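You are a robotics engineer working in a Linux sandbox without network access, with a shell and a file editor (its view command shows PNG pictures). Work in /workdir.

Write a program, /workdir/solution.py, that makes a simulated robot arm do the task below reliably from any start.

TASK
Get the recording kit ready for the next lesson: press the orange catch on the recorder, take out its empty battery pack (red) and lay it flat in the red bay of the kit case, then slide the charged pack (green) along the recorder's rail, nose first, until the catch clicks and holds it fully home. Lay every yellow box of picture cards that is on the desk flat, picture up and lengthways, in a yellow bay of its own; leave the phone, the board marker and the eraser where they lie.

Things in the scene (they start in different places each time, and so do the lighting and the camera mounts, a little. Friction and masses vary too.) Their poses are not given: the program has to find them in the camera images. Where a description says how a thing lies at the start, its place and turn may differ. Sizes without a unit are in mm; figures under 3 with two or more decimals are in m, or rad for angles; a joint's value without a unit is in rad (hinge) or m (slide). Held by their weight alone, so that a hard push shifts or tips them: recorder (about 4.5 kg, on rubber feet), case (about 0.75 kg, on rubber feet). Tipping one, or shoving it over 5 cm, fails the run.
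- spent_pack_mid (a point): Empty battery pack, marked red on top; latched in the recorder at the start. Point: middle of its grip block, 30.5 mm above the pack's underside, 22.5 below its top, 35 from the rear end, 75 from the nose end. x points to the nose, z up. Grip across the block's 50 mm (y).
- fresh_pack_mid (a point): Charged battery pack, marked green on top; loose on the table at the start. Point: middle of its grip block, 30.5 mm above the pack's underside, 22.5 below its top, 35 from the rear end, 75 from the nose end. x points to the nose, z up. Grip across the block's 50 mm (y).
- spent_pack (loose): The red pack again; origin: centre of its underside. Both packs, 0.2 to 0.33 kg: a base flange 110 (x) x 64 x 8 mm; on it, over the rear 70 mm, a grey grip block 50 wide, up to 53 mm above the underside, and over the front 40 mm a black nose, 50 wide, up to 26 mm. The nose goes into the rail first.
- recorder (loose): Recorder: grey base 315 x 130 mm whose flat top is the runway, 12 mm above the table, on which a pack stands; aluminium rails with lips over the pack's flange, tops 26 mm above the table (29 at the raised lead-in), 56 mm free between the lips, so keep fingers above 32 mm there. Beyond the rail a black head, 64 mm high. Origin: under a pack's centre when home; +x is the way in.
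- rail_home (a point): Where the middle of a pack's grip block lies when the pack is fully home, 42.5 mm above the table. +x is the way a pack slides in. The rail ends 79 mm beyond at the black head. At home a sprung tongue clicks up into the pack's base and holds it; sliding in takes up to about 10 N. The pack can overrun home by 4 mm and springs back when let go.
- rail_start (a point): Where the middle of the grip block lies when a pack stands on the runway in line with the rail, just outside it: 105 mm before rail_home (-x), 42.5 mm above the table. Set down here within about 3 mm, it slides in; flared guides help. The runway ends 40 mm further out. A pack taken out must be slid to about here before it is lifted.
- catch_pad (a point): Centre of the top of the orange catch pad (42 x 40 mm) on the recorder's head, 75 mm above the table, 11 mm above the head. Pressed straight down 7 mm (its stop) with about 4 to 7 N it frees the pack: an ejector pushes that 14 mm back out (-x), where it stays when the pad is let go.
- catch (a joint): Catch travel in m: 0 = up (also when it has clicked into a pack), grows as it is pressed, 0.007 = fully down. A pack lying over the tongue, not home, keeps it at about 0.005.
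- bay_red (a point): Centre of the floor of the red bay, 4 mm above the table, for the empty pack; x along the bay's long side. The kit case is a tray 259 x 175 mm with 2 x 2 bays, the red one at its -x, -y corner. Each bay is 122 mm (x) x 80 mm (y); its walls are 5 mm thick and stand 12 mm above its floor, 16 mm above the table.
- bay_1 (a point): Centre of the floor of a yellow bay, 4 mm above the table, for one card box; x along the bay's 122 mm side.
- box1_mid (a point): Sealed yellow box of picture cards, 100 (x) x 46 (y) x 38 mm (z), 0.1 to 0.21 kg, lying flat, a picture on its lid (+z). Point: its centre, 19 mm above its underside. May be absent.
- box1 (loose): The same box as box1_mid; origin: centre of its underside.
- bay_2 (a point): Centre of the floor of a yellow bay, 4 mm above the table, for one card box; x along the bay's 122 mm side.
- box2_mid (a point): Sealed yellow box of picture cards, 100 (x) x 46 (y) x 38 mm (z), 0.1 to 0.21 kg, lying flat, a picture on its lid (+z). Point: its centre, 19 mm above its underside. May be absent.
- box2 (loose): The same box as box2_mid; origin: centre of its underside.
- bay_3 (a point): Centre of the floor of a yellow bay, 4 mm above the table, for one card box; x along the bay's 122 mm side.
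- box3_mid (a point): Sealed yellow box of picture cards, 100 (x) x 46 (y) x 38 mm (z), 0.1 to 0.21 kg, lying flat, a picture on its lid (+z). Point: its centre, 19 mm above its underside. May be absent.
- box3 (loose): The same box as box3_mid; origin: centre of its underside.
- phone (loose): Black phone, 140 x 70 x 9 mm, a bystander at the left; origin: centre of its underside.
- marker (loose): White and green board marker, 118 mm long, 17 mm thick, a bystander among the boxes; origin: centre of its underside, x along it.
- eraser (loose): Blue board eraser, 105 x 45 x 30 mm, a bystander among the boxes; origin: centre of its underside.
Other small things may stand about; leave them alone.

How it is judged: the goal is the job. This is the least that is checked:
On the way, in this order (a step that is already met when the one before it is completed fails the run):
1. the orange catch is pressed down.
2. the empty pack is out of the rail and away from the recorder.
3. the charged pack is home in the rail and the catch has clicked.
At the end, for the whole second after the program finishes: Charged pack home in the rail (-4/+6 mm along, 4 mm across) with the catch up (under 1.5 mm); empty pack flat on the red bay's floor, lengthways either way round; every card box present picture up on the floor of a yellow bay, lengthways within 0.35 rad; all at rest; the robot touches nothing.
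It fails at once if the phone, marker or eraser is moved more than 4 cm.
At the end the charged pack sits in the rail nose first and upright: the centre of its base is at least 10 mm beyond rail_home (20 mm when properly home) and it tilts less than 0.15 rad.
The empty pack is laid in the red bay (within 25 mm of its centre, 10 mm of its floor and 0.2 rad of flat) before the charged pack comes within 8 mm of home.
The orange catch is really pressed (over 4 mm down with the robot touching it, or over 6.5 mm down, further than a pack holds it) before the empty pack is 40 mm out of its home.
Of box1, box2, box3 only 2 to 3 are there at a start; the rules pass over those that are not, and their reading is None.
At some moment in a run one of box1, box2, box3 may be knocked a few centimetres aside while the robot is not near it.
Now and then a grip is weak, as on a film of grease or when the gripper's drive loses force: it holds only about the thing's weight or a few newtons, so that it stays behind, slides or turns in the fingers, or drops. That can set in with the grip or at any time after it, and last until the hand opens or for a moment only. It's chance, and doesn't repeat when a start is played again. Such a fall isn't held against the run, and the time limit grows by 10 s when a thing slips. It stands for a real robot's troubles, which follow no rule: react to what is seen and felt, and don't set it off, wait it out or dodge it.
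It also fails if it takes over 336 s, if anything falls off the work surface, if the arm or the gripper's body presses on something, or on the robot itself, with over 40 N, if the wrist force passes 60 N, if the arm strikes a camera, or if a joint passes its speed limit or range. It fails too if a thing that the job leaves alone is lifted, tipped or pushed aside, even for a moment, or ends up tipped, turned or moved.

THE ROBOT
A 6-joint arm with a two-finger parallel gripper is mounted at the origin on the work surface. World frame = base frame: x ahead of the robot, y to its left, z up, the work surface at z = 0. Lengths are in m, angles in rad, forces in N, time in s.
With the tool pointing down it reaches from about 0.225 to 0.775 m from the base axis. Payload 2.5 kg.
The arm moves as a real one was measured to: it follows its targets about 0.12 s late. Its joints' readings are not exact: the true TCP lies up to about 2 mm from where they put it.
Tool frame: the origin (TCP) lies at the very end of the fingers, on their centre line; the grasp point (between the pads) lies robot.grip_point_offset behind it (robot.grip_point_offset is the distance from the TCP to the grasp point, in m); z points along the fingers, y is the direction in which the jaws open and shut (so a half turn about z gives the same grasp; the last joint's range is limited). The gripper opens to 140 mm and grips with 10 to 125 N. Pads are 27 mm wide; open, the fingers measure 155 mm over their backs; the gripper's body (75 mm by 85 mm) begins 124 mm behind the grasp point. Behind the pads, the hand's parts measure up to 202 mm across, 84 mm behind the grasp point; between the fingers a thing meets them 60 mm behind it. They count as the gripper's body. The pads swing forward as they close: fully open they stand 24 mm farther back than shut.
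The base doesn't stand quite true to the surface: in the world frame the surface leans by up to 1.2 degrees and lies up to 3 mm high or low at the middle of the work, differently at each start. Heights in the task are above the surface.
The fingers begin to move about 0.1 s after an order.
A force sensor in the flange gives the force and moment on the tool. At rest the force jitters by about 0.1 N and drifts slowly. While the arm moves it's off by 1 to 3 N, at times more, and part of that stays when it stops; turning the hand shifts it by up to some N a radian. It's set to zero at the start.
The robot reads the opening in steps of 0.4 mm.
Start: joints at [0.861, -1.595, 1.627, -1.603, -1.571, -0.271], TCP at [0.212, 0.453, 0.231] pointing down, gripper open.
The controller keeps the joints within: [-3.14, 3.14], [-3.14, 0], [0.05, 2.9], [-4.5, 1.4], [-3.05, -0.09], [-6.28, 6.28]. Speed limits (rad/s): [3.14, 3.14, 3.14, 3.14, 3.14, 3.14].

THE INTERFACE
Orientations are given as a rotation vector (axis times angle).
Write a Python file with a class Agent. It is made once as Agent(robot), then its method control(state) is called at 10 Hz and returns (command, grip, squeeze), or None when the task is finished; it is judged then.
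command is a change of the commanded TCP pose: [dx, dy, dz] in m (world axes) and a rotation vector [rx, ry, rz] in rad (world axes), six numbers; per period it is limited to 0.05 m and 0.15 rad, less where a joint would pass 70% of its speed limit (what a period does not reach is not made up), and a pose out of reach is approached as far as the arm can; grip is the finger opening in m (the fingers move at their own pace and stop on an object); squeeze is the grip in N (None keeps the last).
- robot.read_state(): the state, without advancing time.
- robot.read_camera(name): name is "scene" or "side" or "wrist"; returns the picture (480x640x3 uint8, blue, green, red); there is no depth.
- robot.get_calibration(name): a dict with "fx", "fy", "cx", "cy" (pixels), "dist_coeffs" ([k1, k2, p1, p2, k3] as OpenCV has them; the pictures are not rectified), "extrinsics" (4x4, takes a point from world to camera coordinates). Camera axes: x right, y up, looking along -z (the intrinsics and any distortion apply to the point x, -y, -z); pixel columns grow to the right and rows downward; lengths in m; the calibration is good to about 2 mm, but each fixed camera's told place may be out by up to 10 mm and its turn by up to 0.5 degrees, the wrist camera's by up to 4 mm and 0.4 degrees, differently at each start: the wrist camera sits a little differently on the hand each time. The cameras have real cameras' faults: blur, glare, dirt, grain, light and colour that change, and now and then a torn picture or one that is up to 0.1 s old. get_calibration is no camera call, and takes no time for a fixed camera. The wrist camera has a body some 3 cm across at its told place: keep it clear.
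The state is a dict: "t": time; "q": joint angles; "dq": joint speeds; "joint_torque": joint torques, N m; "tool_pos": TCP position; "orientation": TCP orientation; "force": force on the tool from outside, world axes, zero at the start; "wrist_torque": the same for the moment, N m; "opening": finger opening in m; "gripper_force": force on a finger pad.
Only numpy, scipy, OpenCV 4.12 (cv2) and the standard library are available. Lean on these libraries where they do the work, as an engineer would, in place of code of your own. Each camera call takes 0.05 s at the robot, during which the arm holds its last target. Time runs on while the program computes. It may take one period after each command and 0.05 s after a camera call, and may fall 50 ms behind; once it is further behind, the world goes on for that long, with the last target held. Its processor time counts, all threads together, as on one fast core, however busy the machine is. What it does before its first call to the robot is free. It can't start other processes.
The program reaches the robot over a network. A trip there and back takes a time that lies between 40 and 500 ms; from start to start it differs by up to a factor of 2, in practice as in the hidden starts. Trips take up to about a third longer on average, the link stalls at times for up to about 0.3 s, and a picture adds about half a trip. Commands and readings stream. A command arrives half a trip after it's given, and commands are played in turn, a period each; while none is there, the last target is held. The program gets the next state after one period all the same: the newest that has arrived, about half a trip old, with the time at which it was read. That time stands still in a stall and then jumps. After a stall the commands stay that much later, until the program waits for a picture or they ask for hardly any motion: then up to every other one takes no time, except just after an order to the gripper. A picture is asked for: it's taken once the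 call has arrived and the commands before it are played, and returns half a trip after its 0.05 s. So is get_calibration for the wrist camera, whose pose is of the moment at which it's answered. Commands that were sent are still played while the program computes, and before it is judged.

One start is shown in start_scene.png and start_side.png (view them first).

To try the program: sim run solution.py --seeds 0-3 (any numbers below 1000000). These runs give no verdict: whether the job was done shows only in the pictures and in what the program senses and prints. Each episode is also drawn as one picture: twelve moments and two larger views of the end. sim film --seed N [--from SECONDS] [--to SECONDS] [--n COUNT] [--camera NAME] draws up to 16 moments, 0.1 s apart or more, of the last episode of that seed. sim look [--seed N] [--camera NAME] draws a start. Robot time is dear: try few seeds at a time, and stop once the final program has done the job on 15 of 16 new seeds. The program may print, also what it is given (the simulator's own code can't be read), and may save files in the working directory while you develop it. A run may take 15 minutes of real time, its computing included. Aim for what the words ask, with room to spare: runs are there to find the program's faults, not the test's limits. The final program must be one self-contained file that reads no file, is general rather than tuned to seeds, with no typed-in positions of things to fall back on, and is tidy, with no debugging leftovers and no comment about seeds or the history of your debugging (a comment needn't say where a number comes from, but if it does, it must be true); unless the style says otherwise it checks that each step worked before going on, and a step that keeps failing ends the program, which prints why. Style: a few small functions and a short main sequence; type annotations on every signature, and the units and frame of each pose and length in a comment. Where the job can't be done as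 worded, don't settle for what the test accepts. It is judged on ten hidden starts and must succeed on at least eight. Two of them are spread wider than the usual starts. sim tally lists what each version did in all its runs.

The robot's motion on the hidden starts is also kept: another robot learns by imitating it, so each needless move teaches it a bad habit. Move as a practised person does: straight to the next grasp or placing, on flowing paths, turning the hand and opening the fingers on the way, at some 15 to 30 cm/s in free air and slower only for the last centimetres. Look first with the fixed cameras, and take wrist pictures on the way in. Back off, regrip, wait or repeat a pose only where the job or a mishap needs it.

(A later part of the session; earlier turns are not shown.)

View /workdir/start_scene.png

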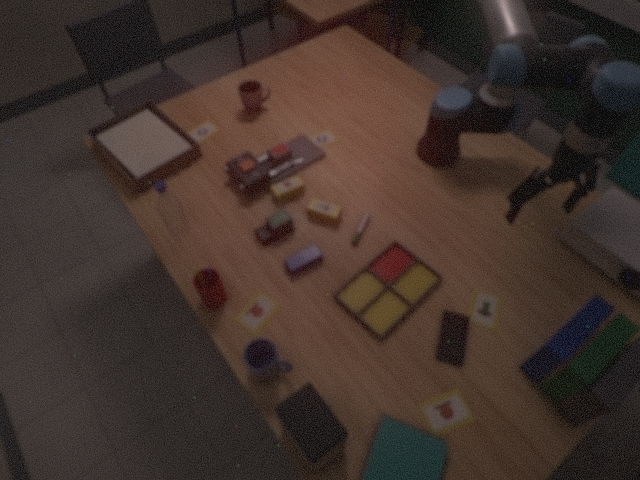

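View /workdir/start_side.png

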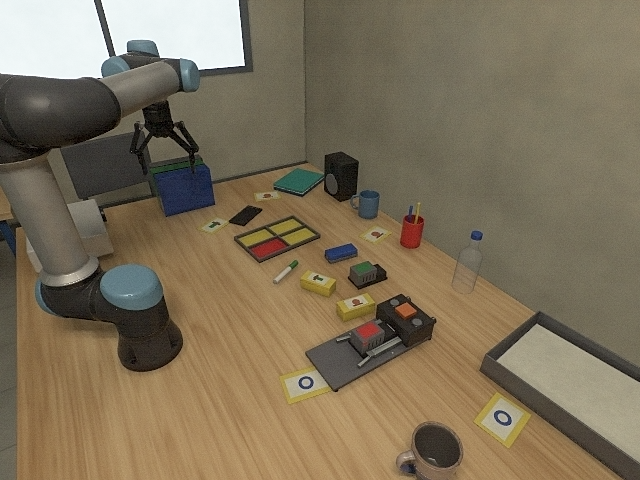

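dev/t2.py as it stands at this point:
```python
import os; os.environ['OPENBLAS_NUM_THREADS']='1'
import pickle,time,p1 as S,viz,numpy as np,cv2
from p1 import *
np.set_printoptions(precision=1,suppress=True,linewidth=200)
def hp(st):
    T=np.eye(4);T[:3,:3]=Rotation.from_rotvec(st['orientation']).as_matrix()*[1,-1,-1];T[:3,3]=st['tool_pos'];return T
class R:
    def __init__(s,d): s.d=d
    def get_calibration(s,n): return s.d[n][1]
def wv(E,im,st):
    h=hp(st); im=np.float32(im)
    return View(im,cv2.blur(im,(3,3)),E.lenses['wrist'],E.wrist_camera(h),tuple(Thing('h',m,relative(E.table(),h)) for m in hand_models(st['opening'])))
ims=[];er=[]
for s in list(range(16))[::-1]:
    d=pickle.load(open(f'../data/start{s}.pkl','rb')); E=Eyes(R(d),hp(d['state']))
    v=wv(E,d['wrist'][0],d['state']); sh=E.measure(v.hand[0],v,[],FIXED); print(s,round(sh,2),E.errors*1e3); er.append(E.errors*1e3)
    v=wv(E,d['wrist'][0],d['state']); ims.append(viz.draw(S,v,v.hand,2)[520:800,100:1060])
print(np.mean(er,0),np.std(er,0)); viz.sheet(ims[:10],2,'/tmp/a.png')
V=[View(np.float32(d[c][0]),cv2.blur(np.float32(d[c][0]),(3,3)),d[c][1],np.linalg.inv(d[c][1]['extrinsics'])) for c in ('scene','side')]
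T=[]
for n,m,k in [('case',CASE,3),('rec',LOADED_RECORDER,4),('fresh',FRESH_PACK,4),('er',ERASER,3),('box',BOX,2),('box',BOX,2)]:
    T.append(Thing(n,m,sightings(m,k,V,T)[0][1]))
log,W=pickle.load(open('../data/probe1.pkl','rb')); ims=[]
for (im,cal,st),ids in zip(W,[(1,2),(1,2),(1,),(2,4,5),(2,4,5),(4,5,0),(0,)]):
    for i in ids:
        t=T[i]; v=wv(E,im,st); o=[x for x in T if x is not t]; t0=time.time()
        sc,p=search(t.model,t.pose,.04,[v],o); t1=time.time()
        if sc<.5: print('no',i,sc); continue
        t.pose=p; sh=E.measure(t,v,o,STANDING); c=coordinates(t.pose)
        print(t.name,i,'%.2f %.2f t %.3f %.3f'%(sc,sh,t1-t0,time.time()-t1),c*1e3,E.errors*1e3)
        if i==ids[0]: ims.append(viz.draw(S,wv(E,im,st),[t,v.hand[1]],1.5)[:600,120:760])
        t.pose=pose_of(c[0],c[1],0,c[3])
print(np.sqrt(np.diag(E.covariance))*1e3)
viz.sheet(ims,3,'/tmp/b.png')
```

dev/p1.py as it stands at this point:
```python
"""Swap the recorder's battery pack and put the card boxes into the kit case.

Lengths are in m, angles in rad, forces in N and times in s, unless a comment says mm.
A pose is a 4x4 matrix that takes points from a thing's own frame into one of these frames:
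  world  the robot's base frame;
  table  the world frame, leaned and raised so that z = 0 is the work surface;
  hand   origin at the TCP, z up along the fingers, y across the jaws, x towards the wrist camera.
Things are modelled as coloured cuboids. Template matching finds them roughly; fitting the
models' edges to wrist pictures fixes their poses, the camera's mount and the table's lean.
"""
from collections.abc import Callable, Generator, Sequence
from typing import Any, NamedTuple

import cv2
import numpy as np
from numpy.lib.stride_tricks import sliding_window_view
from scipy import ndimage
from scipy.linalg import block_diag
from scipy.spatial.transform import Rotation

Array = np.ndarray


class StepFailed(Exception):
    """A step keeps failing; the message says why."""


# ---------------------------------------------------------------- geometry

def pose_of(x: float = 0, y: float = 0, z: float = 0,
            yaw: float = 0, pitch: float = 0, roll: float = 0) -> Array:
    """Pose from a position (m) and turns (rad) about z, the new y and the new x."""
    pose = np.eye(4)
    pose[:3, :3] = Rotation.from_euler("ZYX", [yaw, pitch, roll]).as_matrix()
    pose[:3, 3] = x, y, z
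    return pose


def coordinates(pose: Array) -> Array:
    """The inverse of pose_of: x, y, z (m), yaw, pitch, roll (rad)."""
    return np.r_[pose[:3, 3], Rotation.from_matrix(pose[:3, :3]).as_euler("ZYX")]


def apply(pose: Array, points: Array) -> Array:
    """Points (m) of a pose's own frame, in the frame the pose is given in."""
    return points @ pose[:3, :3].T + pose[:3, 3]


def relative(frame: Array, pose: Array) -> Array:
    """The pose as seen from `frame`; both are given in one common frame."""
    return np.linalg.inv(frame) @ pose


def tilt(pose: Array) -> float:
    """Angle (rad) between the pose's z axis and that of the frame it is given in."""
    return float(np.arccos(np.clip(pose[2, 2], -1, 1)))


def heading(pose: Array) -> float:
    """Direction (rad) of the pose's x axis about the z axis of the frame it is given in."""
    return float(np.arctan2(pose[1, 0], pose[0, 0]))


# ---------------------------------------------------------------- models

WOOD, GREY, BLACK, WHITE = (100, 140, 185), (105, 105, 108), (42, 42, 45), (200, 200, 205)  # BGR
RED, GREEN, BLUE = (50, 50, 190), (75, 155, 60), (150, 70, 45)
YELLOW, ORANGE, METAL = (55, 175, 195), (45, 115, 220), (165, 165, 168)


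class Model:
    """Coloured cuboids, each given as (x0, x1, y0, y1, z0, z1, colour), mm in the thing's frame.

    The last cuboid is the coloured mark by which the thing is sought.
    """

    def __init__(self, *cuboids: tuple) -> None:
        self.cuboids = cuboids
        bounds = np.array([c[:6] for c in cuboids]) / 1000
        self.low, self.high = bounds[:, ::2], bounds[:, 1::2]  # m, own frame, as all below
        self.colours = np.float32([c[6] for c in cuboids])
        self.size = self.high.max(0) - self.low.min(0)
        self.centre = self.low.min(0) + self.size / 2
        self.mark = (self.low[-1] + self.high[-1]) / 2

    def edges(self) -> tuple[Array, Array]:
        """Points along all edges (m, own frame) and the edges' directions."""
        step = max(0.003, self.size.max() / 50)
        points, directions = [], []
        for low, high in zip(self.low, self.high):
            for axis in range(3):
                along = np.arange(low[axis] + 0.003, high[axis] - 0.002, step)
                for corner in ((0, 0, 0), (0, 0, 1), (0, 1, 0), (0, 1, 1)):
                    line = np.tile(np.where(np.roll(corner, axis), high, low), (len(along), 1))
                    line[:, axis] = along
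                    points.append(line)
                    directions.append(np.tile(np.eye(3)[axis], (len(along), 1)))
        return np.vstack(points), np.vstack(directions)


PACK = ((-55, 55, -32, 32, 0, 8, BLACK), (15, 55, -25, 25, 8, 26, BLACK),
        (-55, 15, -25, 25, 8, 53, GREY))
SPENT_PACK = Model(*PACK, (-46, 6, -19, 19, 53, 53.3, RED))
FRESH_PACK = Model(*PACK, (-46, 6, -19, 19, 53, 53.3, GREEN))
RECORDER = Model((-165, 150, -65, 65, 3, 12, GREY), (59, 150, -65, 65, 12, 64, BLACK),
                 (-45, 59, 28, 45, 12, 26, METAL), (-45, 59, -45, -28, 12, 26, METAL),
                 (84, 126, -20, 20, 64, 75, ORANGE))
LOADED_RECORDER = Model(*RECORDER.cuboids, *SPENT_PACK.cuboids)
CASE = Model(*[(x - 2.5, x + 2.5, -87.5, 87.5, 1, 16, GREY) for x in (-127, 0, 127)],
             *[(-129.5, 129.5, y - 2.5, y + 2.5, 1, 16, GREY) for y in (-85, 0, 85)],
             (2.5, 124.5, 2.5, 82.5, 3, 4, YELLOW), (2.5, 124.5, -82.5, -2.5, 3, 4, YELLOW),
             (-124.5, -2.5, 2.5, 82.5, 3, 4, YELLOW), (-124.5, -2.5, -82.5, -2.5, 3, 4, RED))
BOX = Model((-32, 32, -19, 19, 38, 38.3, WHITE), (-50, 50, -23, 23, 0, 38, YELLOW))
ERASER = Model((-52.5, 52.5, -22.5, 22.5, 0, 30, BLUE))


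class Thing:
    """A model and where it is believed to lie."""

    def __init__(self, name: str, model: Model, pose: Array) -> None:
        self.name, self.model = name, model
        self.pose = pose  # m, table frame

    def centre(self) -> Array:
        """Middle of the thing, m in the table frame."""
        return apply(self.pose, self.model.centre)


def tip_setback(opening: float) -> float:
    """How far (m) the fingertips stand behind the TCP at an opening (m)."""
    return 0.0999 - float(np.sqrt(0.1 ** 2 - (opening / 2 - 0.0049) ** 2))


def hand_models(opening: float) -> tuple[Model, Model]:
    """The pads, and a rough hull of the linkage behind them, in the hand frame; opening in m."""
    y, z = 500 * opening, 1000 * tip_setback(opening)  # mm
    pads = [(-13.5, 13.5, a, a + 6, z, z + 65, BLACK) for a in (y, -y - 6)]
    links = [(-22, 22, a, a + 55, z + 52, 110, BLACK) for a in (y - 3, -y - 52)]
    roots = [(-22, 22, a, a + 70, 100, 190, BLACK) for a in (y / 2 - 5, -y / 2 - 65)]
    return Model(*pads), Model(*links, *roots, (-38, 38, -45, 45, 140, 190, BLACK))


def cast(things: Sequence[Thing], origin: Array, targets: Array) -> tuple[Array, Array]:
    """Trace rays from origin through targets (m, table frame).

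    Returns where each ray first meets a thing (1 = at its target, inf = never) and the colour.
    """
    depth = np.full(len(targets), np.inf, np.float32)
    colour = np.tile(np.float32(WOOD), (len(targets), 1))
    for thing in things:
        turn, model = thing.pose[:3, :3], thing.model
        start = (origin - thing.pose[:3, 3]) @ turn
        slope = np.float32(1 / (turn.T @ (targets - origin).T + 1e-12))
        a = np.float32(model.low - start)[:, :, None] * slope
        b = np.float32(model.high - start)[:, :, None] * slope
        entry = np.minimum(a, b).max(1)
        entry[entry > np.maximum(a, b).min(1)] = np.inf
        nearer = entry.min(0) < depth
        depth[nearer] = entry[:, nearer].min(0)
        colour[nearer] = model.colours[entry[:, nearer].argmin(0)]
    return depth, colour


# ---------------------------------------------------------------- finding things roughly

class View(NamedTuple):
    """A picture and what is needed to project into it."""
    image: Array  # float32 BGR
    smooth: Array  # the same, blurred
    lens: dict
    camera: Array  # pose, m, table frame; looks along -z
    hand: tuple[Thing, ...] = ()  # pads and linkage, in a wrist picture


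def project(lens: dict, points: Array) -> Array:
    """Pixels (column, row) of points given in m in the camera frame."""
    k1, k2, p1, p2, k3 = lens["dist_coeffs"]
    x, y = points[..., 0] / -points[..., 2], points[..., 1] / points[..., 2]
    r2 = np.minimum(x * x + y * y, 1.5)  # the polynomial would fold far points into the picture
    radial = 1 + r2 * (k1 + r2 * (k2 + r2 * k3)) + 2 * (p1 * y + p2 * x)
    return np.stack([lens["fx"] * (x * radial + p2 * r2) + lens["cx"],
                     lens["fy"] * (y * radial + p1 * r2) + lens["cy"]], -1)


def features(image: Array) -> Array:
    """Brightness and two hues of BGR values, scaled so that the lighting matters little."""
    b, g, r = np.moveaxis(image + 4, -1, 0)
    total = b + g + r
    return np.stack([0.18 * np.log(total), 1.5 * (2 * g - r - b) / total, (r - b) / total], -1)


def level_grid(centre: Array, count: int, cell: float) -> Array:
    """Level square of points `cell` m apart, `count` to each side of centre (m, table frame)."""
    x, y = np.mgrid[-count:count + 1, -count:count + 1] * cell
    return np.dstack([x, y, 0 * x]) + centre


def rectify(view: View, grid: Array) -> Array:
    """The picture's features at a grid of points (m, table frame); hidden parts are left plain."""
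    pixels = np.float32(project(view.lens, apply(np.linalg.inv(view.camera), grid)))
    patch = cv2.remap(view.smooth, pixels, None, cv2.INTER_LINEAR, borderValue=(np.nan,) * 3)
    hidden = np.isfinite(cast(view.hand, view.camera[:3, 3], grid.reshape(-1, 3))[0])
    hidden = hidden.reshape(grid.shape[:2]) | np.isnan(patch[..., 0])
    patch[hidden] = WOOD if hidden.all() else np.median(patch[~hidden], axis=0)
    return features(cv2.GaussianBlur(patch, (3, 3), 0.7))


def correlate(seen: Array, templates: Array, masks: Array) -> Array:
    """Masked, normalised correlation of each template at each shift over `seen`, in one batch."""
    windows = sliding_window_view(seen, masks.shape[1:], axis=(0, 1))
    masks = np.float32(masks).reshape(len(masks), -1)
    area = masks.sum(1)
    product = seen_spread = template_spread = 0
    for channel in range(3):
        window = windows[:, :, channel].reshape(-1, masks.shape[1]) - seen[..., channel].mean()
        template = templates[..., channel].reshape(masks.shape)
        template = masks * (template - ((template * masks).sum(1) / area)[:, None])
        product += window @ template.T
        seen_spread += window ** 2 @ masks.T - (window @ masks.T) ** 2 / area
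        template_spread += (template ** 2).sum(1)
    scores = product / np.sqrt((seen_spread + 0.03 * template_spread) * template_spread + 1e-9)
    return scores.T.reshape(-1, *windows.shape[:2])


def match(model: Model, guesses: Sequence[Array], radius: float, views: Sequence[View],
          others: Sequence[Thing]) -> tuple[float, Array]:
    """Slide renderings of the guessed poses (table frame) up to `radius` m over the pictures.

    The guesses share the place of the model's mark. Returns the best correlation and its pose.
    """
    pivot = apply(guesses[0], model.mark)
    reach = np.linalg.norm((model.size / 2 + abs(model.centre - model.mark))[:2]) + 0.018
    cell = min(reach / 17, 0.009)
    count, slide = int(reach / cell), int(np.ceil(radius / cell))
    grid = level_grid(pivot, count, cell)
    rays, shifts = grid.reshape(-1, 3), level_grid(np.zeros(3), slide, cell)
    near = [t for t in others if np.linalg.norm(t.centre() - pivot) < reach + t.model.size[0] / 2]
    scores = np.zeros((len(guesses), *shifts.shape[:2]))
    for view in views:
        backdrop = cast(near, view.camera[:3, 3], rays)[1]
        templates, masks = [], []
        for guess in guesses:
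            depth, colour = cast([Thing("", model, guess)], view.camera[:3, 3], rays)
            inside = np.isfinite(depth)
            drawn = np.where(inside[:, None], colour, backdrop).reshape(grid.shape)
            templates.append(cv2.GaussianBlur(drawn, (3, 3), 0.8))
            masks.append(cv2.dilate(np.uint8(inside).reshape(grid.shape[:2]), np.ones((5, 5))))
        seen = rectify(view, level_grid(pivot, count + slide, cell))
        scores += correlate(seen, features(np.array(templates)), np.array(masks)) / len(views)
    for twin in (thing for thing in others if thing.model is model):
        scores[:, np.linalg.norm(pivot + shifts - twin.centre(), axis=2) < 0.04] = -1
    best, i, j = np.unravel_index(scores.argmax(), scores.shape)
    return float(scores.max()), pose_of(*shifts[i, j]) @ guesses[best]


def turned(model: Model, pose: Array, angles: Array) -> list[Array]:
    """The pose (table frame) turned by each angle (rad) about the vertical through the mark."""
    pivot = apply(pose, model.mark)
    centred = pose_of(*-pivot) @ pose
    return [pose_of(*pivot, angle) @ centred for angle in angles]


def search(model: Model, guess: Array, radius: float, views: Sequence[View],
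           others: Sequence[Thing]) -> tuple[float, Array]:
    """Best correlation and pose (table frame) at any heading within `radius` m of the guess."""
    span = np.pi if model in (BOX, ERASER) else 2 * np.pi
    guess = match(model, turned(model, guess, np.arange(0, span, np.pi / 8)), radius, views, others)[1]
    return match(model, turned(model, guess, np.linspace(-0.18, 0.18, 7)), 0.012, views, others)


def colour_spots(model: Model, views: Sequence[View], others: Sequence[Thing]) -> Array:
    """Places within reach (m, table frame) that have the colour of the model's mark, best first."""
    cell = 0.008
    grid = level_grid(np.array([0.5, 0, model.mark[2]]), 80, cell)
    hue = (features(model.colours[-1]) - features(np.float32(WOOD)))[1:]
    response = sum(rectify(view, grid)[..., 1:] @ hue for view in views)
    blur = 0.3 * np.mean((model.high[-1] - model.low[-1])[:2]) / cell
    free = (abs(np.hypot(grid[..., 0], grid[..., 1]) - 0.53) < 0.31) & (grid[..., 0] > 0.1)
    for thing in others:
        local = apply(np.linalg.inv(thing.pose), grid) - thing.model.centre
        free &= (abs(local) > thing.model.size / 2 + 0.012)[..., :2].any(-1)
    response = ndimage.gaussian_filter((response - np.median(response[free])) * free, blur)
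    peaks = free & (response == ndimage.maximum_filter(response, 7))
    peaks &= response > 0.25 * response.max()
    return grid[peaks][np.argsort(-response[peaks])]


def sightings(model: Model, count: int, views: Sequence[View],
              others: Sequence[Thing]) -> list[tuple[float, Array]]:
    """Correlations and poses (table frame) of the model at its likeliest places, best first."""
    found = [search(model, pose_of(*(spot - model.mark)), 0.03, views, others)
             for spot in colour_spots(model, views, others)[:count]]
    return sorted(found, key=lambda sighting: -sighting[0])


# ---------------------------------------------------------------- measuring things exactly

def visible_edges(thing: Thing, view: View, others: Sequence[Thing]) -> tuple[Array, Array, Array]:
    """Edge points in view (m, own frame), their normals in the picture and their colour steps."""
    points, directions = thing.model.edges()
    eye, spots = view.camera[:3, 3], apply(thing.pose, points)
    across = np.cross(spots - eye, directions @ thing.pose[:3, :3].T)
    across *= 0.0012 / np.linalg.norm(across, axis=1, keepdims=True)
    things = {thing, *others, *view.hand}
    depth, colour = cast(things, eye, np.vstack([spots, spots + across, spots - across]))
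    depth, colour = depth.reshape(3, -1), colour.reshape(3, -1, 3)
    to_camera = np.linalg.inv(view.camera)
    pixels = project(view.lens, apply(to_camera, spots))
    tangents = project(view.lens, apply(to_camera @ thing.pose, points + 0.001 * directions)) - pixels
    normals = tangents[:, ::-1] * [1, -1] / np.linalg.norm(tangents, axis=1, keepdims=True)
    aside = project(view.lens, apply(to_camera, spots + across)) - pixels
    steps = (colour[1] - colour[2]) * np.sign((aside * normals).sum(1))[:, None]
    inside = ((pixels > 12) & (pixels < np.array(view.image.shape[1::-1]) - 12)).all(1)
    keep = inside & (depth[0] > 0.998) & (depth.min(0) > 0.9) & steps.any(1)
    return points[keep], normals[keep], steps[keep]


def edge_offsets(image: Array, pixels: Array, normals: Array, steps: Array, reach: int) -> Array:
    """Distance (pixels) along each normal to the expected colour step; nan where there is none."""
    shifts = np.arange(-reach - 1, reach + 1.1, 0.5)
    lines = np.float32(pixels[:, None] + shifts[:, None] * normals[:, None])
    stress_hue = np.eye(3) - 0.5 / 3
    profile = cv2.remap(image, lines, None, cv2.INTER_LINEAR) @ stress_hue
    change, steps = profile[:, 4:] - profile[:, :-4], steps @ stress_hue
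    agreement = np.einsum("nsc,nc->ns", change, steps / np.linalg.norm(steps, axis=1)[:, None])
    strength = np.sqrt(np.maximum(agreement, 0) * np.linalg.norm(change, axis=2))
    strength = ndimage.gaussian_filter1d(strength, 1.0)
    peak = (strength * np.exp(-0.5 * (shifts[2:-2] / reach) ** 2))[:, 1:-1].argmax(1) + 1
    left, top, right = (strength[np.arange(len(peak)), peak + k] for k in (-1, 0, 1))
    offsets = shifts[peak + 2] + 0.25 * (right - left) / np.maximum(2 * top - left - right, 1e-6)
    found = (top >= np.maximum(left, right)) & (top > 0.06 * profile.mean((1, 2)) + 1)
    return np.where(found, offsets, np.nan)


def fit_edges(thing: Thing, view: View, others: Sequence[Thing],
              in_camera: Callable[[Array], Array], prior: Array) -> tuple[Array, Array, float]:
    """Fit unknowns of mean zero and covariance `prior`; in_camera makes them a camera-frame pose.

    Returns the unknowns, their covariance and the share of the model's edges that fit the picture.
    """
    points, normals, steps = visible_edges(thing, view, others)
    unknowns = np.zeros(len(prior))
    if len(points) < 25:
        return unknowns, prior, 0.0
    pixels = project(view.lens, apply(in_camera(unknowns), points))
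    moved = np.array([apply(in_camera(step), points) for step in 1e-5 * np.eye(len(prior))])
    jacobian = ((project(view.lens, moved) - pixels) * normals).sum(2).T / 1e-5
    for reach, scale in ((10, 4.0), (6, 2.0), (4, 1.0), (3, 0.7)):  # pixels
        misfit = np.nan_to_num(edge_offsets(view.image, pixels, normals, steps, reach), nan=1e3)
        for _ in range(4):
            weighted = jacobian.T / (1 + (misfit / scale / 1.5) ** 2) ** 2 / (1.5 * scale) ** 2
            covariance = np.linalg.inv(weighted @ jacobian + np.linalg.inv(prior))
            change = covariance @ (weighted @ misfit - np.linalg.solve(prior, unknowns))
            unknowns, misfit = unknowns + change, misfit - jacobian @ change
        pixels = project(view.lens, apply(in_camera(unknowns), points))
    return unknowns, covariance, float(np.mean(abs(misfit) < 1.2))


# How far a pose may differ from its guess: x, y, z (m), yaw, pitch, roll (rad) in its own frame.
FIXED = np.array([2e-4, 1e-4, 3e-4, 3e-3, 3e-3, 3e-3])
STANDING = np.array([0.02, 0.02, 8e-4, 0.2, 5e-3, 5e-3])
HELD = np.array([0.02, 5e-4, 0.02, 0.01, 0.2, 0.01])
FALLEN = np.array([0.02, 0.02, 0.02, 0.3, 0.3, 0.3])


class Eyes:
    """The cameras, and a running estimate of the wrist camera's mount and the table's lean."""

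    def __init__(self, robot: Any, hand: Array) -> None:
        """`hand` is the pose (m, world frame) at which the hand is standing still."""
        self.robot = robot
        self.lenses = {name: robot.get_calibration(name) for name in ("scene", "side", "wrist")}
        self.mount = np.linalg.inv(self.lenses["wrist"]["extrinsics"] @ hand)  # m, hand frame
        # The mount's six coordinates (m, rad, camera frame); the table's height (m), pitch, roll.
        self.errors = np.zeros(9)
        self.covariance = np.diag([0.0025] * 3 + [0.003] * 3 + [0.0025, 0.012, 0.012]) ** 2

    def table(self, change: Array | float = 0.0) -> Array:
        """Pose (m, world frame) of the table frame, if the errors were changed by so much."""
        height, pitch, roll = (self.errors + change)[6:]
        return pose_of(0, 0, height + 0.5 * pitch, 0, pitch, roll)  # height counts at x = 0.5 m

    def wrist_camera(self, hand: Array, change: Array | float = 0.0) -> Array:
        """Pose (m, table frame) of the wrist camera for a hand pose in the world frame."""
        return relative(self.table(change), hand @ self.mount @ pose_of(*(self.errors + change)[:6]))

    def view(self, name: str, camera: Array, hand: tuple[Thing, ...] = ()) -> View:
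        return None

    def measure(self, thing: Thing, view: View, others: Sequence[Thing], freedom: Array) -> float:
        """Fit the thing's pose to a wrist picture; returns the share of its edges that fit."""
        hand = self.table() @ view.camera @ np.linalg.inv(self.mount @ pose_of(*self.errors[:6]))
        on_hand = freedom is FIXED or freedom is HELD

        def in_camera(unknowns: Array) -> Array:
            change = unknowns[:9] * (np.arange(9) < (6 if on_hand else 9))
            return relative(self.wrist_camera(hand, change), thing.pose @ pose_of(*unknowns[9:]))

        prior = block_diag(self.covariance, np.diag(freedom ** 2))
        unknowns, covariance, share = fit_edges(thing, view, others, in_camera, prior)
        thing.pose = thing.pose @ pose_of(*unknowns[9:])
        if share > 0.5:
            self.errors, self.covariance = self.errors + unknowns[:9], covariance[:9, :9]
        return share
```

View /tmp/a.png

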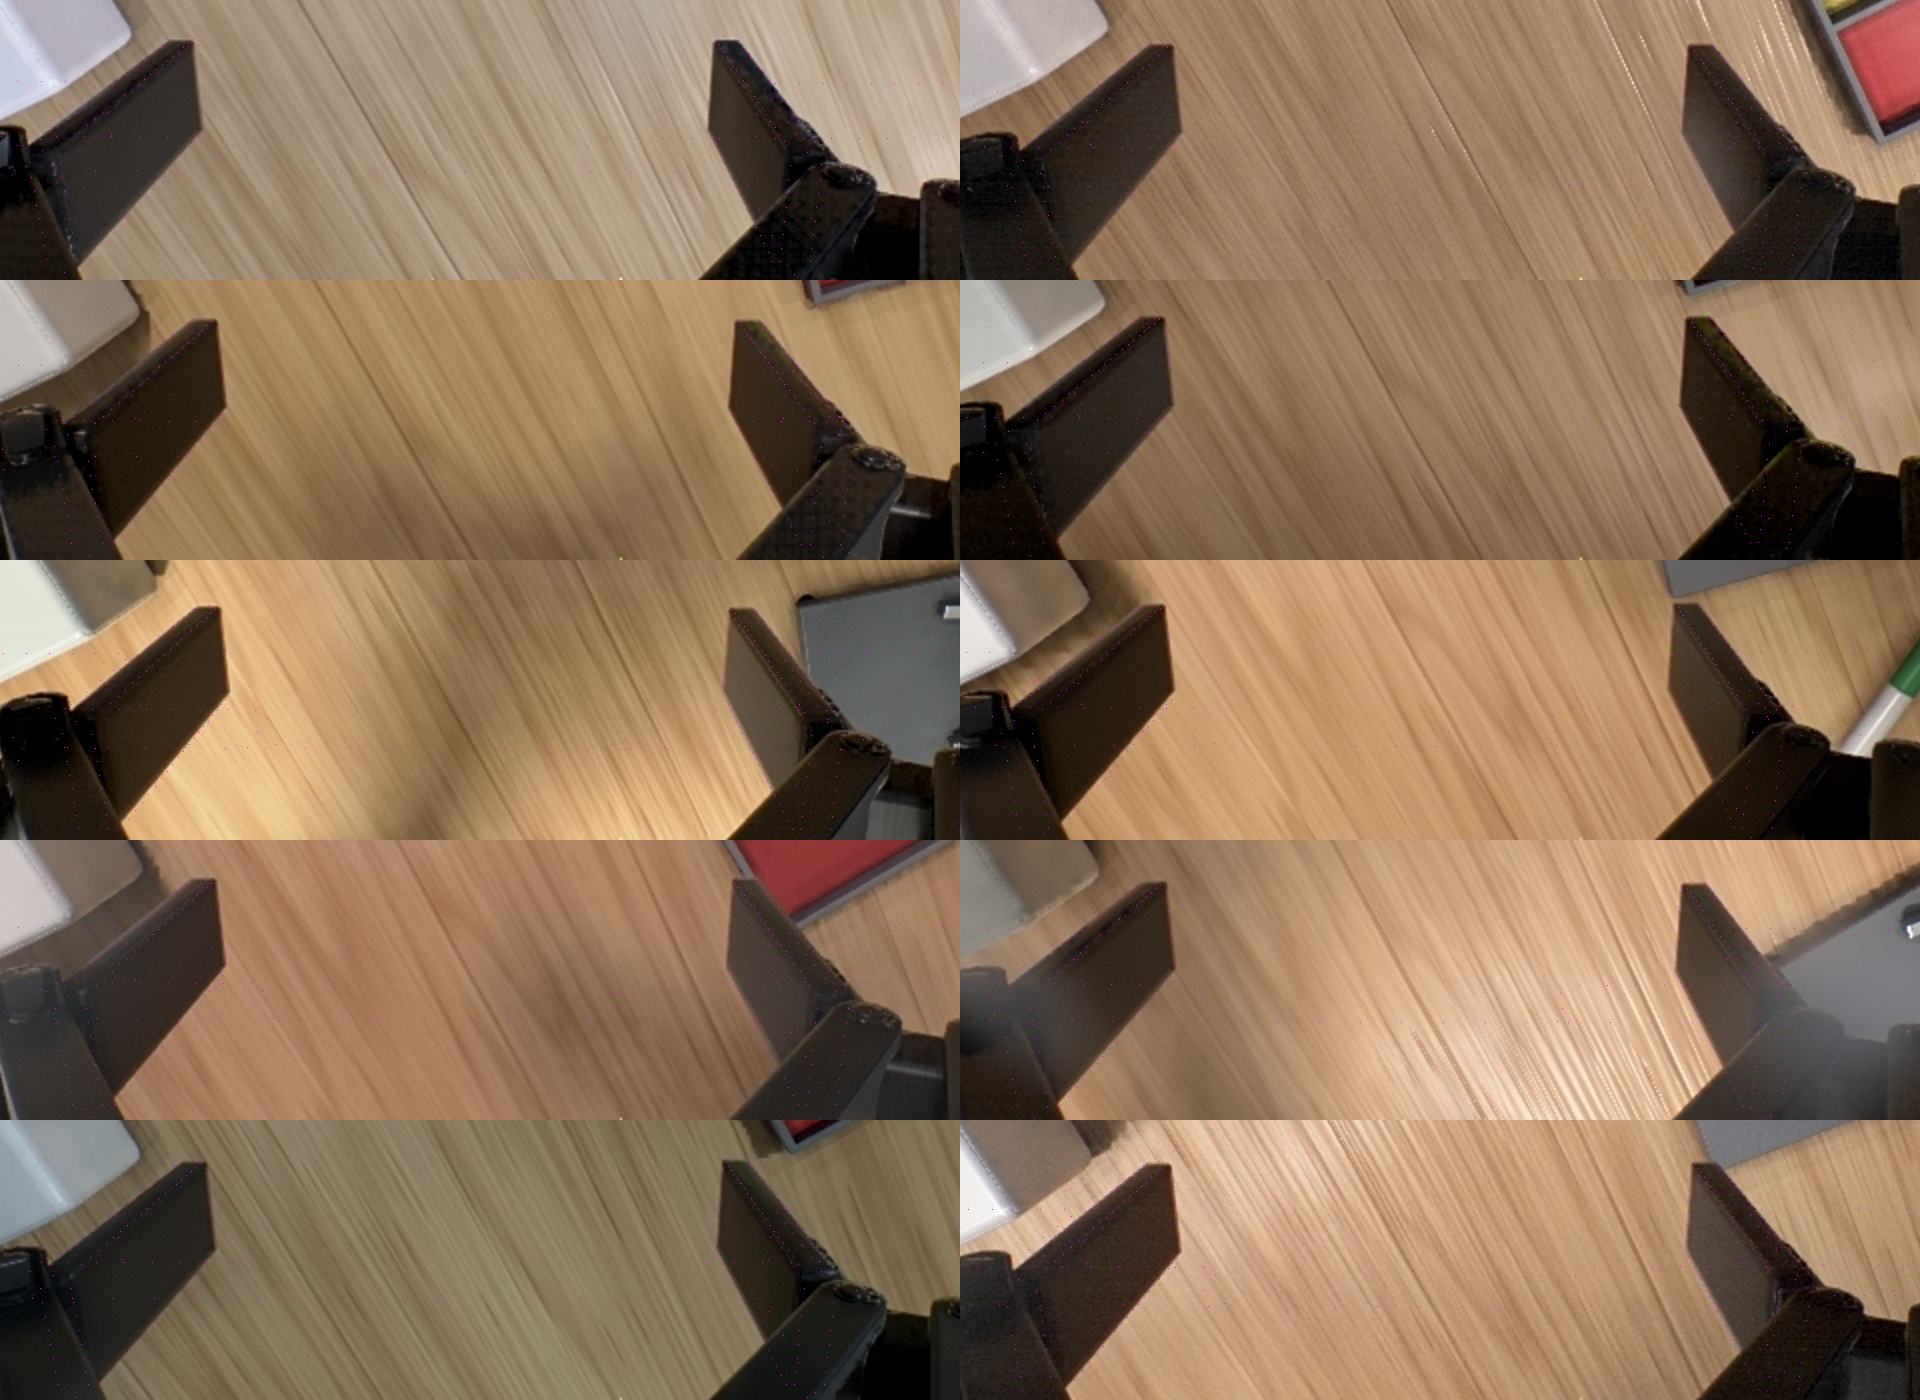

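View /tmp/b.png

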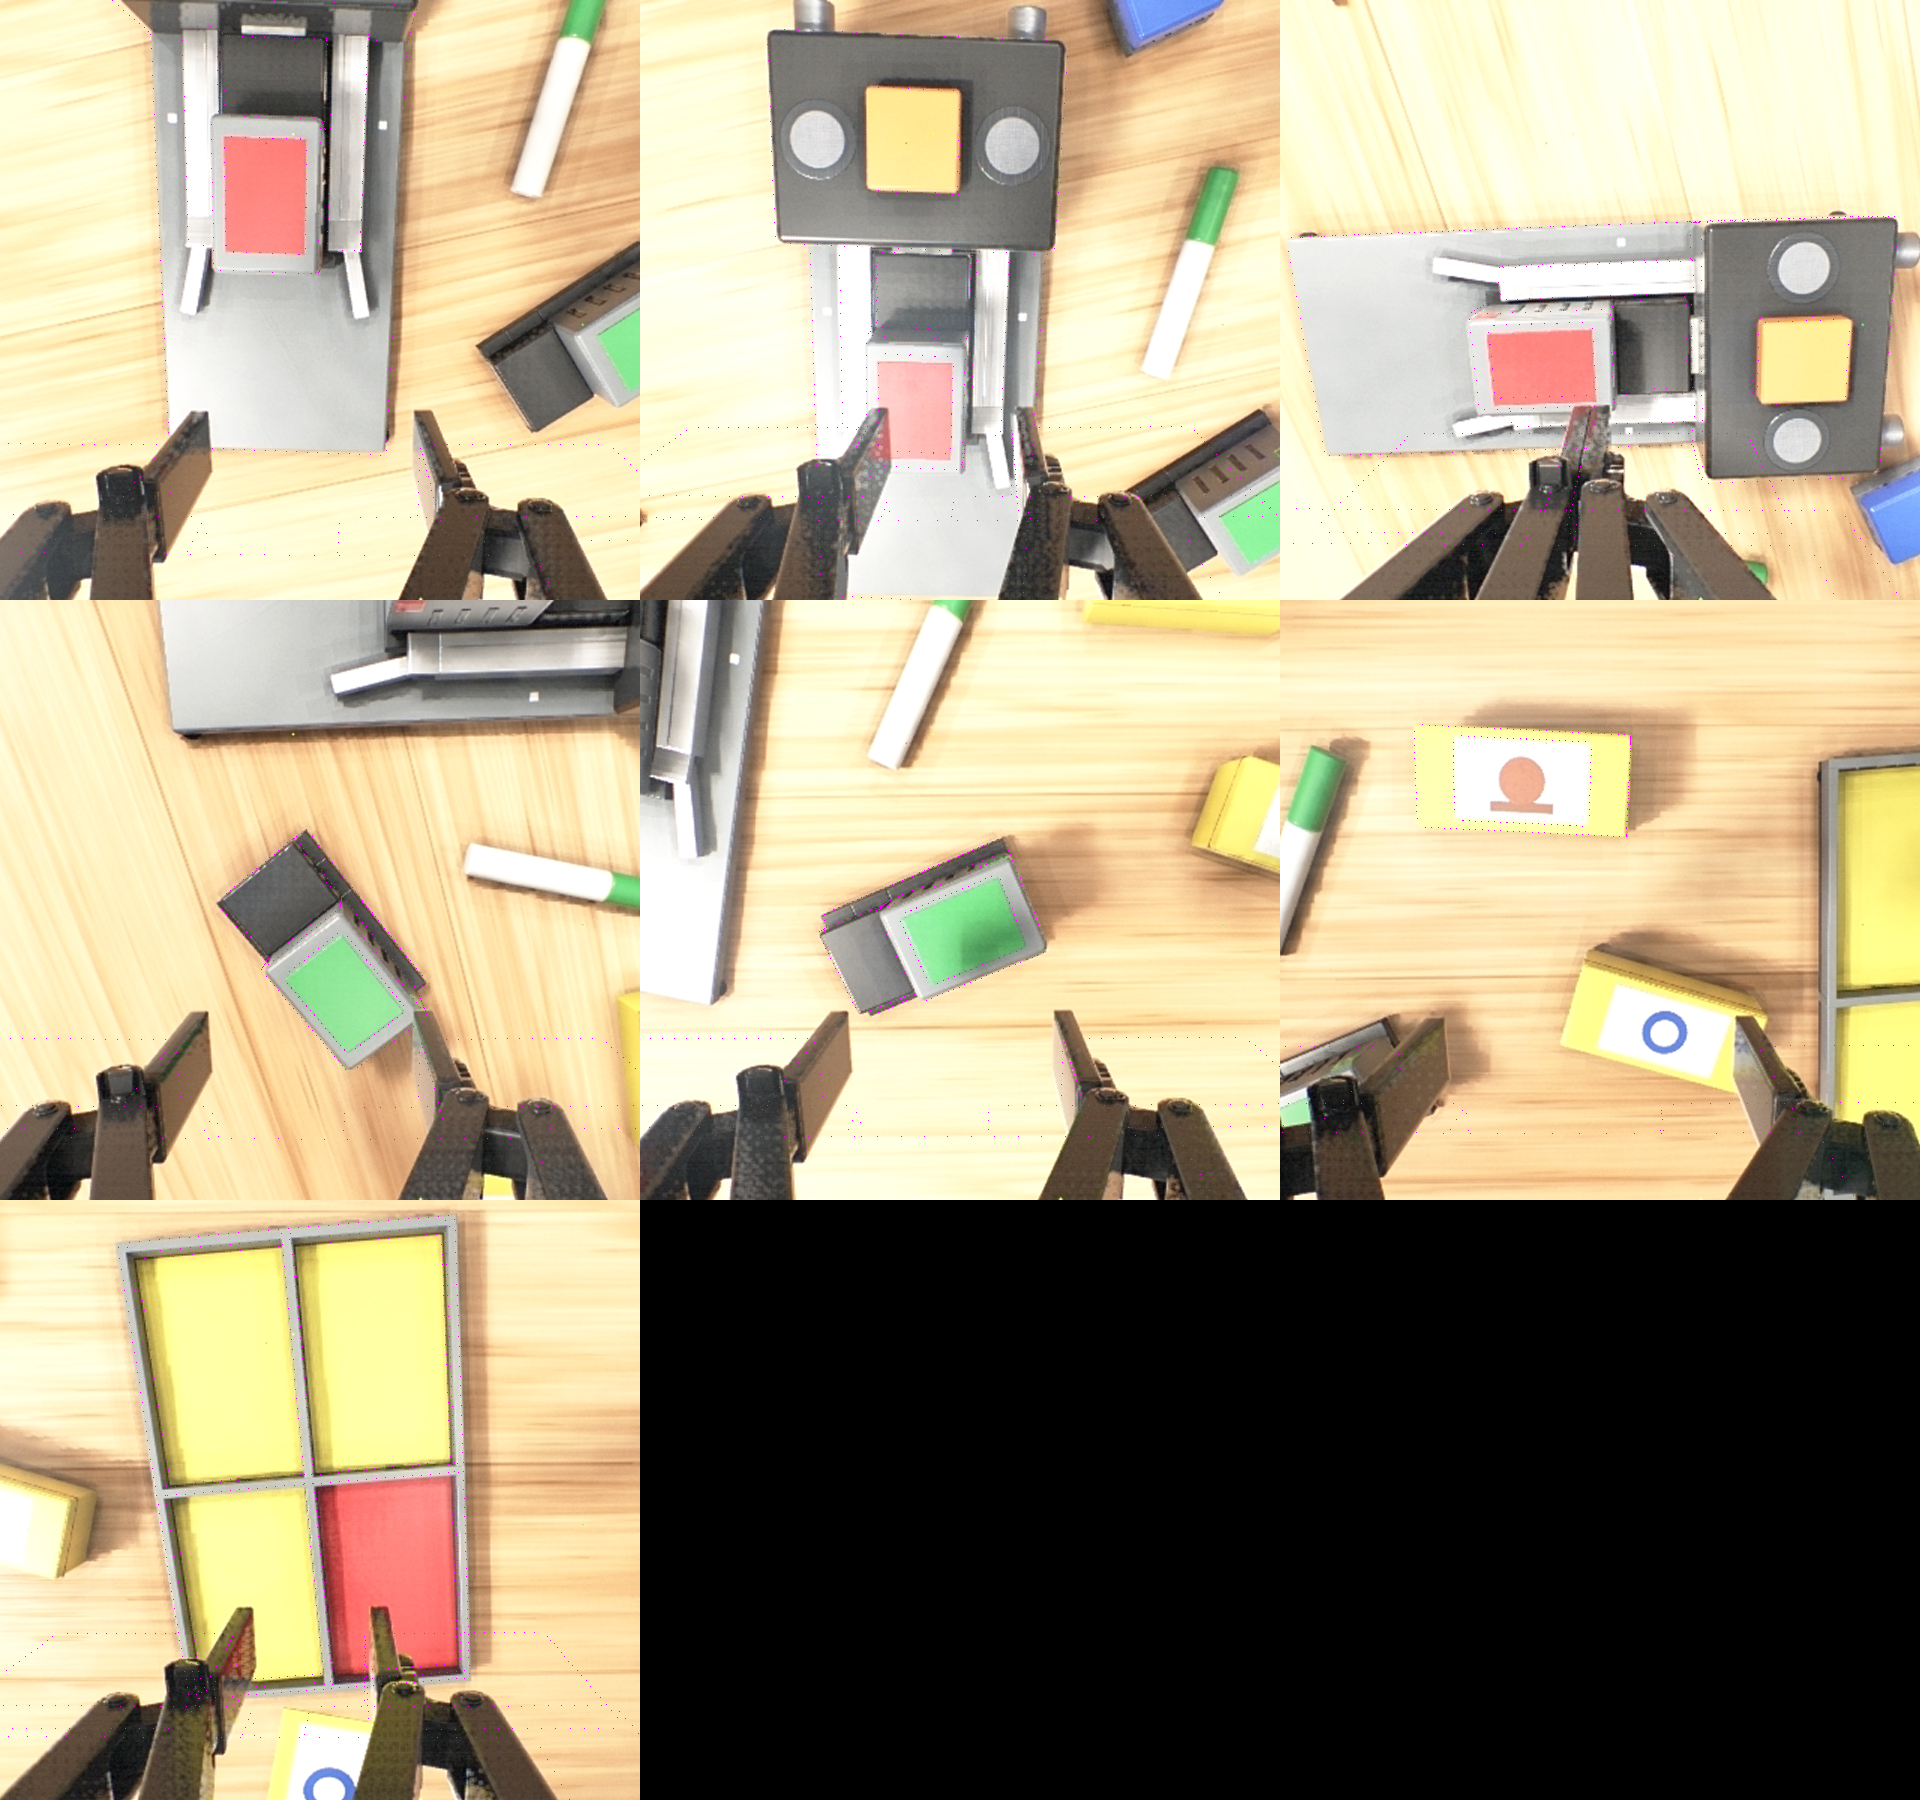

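```bash
cd /workdir/dev; cat >> viz.py <<'E'
def resid(S,t,v,o,acc):
    P,N,C=S.visible_edges(t,v,o); T=S.relative(v.camera,t.pose); px=S.project(v.lens,S.apply(T,P))
    off=S.edge_offsets(v.image,px,N,C,4); A,D=t.model.edges()
    for p,n,u,f in zip(P,N,px,off):
        ax=D[np.linalg.norm(A-p,axis=1).argmin()].argmax(); k=1 if ax==0 else 0
        j=(S.project(v.lens,S.apply(T,p+np.eye(3)[k]*1e-3))-u)@n
        if ax==2: continue
        acc.setdefault((t.name[:3],'xy'[k],round(p[k]*1e3,1),round(p[2]*1e3,1)),[]).append(f/j)
def report(acc,n=8):
    for k in sorted(acc):
        a=np.array(acc[k]); b=a[np.isfinite(a)]
        if len(b)>n: print(*k,'n',len(a),'found %.2f  q %.2f %.2f %.2f'%(len(b)/len(a),*np.percentile(b,[25,50,75])))
E
cat >> t2.py <<'E'
acc={}
for (im,cal,st),ids in zip(W,[(1,2),(1,),(1,),(2,4),(5,),(4,5),(0,)]):
    v=wv(E,im,st); h=v.hand[0].pose.copy(); E2=pickle.loads(pickle.dumps(E)); E2.covariance*=1e-6
    sh=E2.measure(v.hand[0],v,[],np.array([.01,.01,.01,1e-4,1e-4,1e-4])); print('pads',st['opening'],sh,coordinates(relative(h,v.hand[0].pose))*1e3)
    for i in ids:
        t=T[i];o=[x for x in T if x is not t]; v=wv(E,im,st); E2.measure(t,v,o,FALLEN); print(t.name,coordinates(t.pose)*1e3); viz.resid(S,t,v,o,acc)
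viz.report(acc)
E
python3 t2.py | tail -n +33
```

```text
[0.6 0.6 0.5 2.5 2.2 2.3 0.6 2.8 1.8]
pads 0.079822 0.660377358490566 [ 0.8 -0.3  2.8 -0.   0.   0. ]
rec [ 557.9  239.5    4.8 -239.6  -16.6  -33.6]
fresh [ 423.    84.8   -8.4 1956.5  -24.9  -29.2]
pads 0.049982 0.9 [ 1.1 -0.2  3.2 -0.   0.  -0. ]
rec [ 553.8  240.5    4.8 -240.2   59.5  -16.5]
pads 0.0 0.0 [ 0.  0.  0. -0.  0.  0.]
rec [ 552.5  239.6    7.5 -237.    77.3    4. ]
pads 0.079822 0.660377358490566 [ 0.7 -0.4  3.5 -0.   0.   0. ]
fresh [ 422.7   86.4   -3.1 1960.2  -51.3   -9.8]
box [ 604.6  -48.2   -4.9 1508.8    1.3    5.8]
pads 0.079822 0.6415094339622641 [ 0.8 -0.4  3.4  0.   0.   0. ]
box [ 477.8 -113.7   -6.  1273.2  -14.2    5.4]
pads 0.11003500000000001 0.6666666666666666 [1.  0.  1.7 0.  0.  0. ]
box [ 600.6  -44.6   -0.1 1518.9   37.6   46.4]
box [ 474.5 -113.2   -6.3 1285.2   30.   -20.5]
pads 0.045879 0.8 [ 1.4 -0.3  5.3 -0.   0.  -0. ]
case [ 491.9 -290.9   -3.2   67.4   -0.4   26.6]
box x -50.0 38.0 n 22 found 0.95  q -0.29 -0.17 -0.09
box x -32.0 38.0 n 37 found 0.92  q -0.15 -0.07 0.07
box x -32.0 38.3 n 37 found 1.00  q -0.01 0.04 0.12
box x 32.0 38.0 n 44 found 0.89  q -0.13 -0.03 0.04
box x 32.0 38.3 n 44 found 0.93  q -0.09 -0.05 0.09
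box x 50.0 0.0 n 28 found 0.89  q 0.18 0.23 0.38
box x 50.0 38.0 n 28 found 0.79  q -0.21 0.60 1.45
box y -23.0 0.0 n 32 found 0.84  q -0.18 0.02 0.09
box y -23.0 38.0 n 96 found 0.92  q -0.27 -0.11 0.01
box y -19.0 38.0 n 80 found 0.93  q 0.00 0.10 0.41
box y -19.0 38.3 n 80 found 0.85  q -0.02 0.17 0.46
box y 19.0 38.0 n 67 found 0.97  q -0.33 -0.26 -0.05
box y 19.0 38.3 n 67 found 0.96  q -0.32 -0.22 -0.13
box y 23.0 0.0 n 43 found 0.84  q -0.15 -0.07 -0.01
box y 23.0 38.0 n 68 found 0.99  q 0.12 0.26 0.34
cas x -129.5 16.0 n 14 found 0.93  q 0.30 0.33 0.40
cas x 2.5 4.0 n 30 found 0.87  q -1.03 -0.69 -0.41
cas x 2.5 16.0 n 30 found 0.83  q -0.07 0.24 0.58
cas x 124.5 4.0 n 30 found 0.83  q -0.86 -0.46 0.25
cas x 129.5 16.0 n 32 found 0.56  q 0.14 0.64 1.17
cas y -87.5 16.0 n 45 found 0.42  q -2.55 -2.18 -0.33
cas y -82.5 4.0 n 43 found 0.67  q -0.46 -0.26 -0.05
cas y -2.5 4.0 n 46 found 0.96  q -0.36 -0.08 0.34
cas y -2.5 16.0 n 44 found 0.91  q -0.71 -0.47 -0.09
cas y 2.5 16.0 n 44 found 0.57  q 0.50 0.79 1.04
cas y 82.5 4.0 n 40 found 0.85  q -0.03 0.32 1.01
cas y 87.5 16.0 n 42 found 0.38  q -2.64 -2.49 -2.11
fre x -55.0 53.0 n 28 found 1.00  q -0.14 -0.07 0.07
fre x -46.0 53.0 n 22 found 1.00  q -0.22 -0.11 -0.02
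fre x -46.0 53.3 n 22 found 0.95  q -0.10 0.01 0.07
fre x 6.0 53.0 n 22 found 0.91  q -0.20 -0.13 0.03
fre x 6.0 53.3 n 22 found 0.82  q -0.10 -0.05 0.10
fre x 15.0 26.0 n 30 found 0.90  q 0.12 0.38 1.23
fre x 55.0 0.0 n 40 found 0.97  q -0.72 -0.48 -0.11
fre x 55.0 8.0 n 70 found 0.91  q -0.06 0.07 0.27
fre x 55.0 26.0 n 15 found 1.00  q 0.35 0.56 0.73
fre y -32.0 0.0 n 70 found 0.89  q -0.13 -0.01 0.16
fre y -32.0 8.0 n 35 found 0.94  q -0.65 -0.55 -0.49
fre y -25.0 8.0 n 44 found 0.77  q 0.90 1.03 1.14
fre y -19.0 53.0 n 32 found 0.97  q 0.06 0.17 0.44
fre y -19.0 53.3 n 32 found 0.94  q -0.06 0.06 0.39
fre y 19.0 53.0 n 32 found 0.88  q -0.29 -0.04 0.17
fre y 19.0 53.3 n 32 found 0.94  q -0.34 -0.10 0.03
fre y 25.0 26.0 n 12 found 1.00  q -0.07 0.01 0.09
fre y 25.0 53.0 n 44 found 0.93  q -0.82 -0.65 -0.37
fre y 32.0 8.0 n 14 found 0.86  q 0.50 0.54 0.65
rec x -165.0 12.0 n 37 found 0.30  q -0.04 0.37 0.77
rec x -46.0 53.0 n 17 found 0.76  q -0.12 -0.06 0.02
rec x -46.0 53.3 n 17 found 0.88  q -0.14 -0.06 0.03
rec x 15.0 53.0 n 16 found 0.81  q -0.04 0.21 0.54
rec x 59.0 12.0 n 18 found 0.72  q -0.71 -0.57 -0.22
rec x 59.0 64.0 n 20 found 1.00  q -0.10 0.09 0.33
rec x 84.0 64.0 n 12 found 1.00  q -0.44 -0.39 -0.30
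rec x 126.0 75.0 n 12 found 0.92  q -0.44 -0.40 -0.39
rec x 150.0 64.0 n 40 found 0.93  q 0.00 0.15 0.42
rec y -65.0 12.0 n 58 found 0.29  q -0.02 0.31 0.46
rec y -65.0 64.0 n 22 found 0.95  q 0.03 0.10 0.25
rec y -45.0 12.0 n 16 found 0.88  q -0.25 -0.13 -0.07
rec y -45.0 26.0 n 39 found 0.90  q -0.32 -0.23 -0.13
rec y -28.0 26.0 n 32 found 1.00  q -0.10 0.01 0.07
rec y -20.0 75.0 n 12 found 0.75  q -0.67 -0.17 0.24
rec y -19.0 53.0 n 24 found 0.92  q -0.29 0.11 0.30
rec y -19.0 53.3 n 24 found 0.83  q -0.01 0.12 0.29
rec y 19.0 53.0 n 20 found 0.75  q -0.29 -0.07 0.01
rec y 19.0 53.3 n 20 found 0.80  q -0.76 -0.16 -0.06
rec y 25.0 53.0 n 15 found 0.93  q -0.04 0.02 0.07
rec y 28.0 26.0 n 16 found 1.00  q 0.48 0.73 0.86
rec y 45.0 12.0 n 16 found 1.00  q -0.27 -0.13 0.05
rec y 45.0 26.0 n 32 found 0.81  q 0.04 0.26 0.76
rec y 65.0 3.0 n 37 found 0.81  q -0.29 -0.13 -0.04
rec y 65.0 12.0 n 91 found 0.88  q -0.19 0.02 0.18
rec y 65.0 64.0 n 16 found 0.94  q -0.75 -0.22 0.07
```

```bash
cd /workdir/dev; sed -i 's/pads = \[(-13.5, 13.5, a, a + 6, z, z + 65, BLACK) for a in (y, -y - 6)\]/pads = [(-13.5, 13.5, a, a + 7.5, z, z + 65, BLACK) for a in (y, -y - 7.5)]/' p1.py; python3 t2.py | grep -E "^\[|pads|^[0-9]"
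cat > t3.py <<'E'
exec(open('t2.py').read().split("ims=[];er=[]")[0])
acc={}
for s in range(16):
    d=pickle.load(open(f'../data/start{s}.pkl','rb')); E=Eyes(R(d),hp(d['state']))
    v=wv(E,d['wrist'][0],d['state']); t=v.hand[0]
    P,N,C=visible_edges(t,v,[]); T=relative(v.camera,t.pose); px=project(v.lens,apply(T,P)); off=edge_offsets(v.image,px,N,C,10)*np.sign(C[:,2])
    A,D=t.model.edges()
    for p,f in zip(P,off):
        ax=D[np.linalg.norm(A-p,axis=1).argmin()].argmax(); q=(p*1e3).round(1); q[ax]=q[ax]//15*15; acc.setdefault((int(ax),*map(float,q)),[]).append(f)
for k in sorted(acc): print(k,len(acc[k]),round(np.nanmean(acc[k]),2),round(np.nanmedian(acc[k]),2))
E
python3 t3.py
```

```text
15 0.85 [ 3.4  1.9 -4.   0.  -1.4  0.9  0.   0.   0. ]
14 0.85 [-0.8  3.2 -1.9 -0.8 -0.   1.   0.   0.   0. ]
13 0.8 [-2.3  1.8 -2.9  0.   0.7  0.5  0.   0.   0. ]
12 0.82 [ 0.4  1.  -4.4 -0.3 -0.4  0.6  0.   0.   0. ]
11 0.82 [-1.6  4.2  0.7  1.   1.1  1.2  0.   0.   0. ]
10 0.68 [ 2.2  3.5  0.8 -1.3 -1.1  0.9  0.   0.   0. ]
9 0.65 [-1.9  2.3 -2.1 -0.6  0.3  0.7  0.   0.   0. ]
8 0.78 [ 1.   2.6 -2.   0.9 -0.   0.9  0.   0.   0. ]
7 0.85 [ 0.7  2.2 -2.4 -0.5 -0.4  0.8  0.   0.   0. ]
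6 0.88 [-1.3  2.4 -4.1 -0.6  0.1  0.9  0.   0.   0. ]
5 0.78 [-1.2 -0.9 -0.6 -1.  -0.  -0.5  0.   0.   0. ]
4 0.88 [-0.4  0.4  0.8 -0.4  0.1  0.1  0.   0.   0. ]
3 0.82 [-0.2  1.9 -3.3 -0.6 -0.4  0.8  0.   0.   0. ]
2 0.78 [-0.8  3.9  0.1  0.7  0.5  1.   0.   0.   0. ]
1 0.85 [ 2.1  3.6 -2.   0.3 -0.5  1.4  0.   0.   0. ]
0 0.57 [-1.2  4.2 -2.3 -1.8 -0.1  1.4  0.   0.   0. ]
[-0.1  2.4 -1.9 -0.3 -0.1  0.8  0.   0.   0. ] [1.6 1.4 1.7 0.8 0.6 0.5 0.  0.  0. ]
[0.6 0.6 0.6 2.6 2.2 2.4 0.7 2.8 1.8]
pads 0.079822 0.6296296296296297 [-0.2  0.   1.3  0.   0.   0. ]
pads 0.049982 0.47058823529411764 [ 0.1 -0.1  2.  -0.  -0.   0. ]
pads 0.0 0.0 [ 0.  0.  0.  0.  0. -0.]
pads 0.079822 0.6111111111111112 [-0.2 -0.1  2.2 -0.  -0.  -0. ]
pads 0.079822 0.6481481481481481 [-0.2 -0.   2.2  0.  -0.   0. ]
pads 0.11003500000000001 0.5294117647058824 [-0.9 -0.7  3.8  0.  -0.   0. ]
pads 0.045879 0.6666666666666666 [-0.5 -0.   3.4 -0.  -0.  -0. ]
(0, -15.0, -69.9, 23.9) 64 -1.21 -1.98
(0, -15.0, 69.9, 23.9) 64 -1.21 -0.79
(0, 0.0, -69.9, 23.9) 64 -1.19 -1.72
(0, 0.0, 69.9, 23.9) 64 -1.35 -1.15
(1, 13.5, -75.0, 23.9) 16 -3.55 -4.07
(1, 13.5, 60.0, 23.9) 16 -4.19 -4.59
(2, -13.5, -69.9, 15.0) 16 -0.41 -1.25
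(2, -13.5, 69.9, 15.0) 16 -0.11 0.22
(2, 13.5, -77.4, 15.0) 16 -3.42 -2.89
(2, 13.5, -77.4, 30.0) 80 -2.15 -2.25
(2, 13.5, -77.4, 45.0) 48 -2.22 -2.37
(2, 13.5, -69.9, 15.0) 16 1.99 2.79
(2, 13.5, 77.4, 15.0) 16 -3.64 -3.85
(2, 13.5, 77.4, 30.0) 80 -3.15 -3.15
(2, 13.5, 77.4, 45.0) 64 -3.14 -2.38
```

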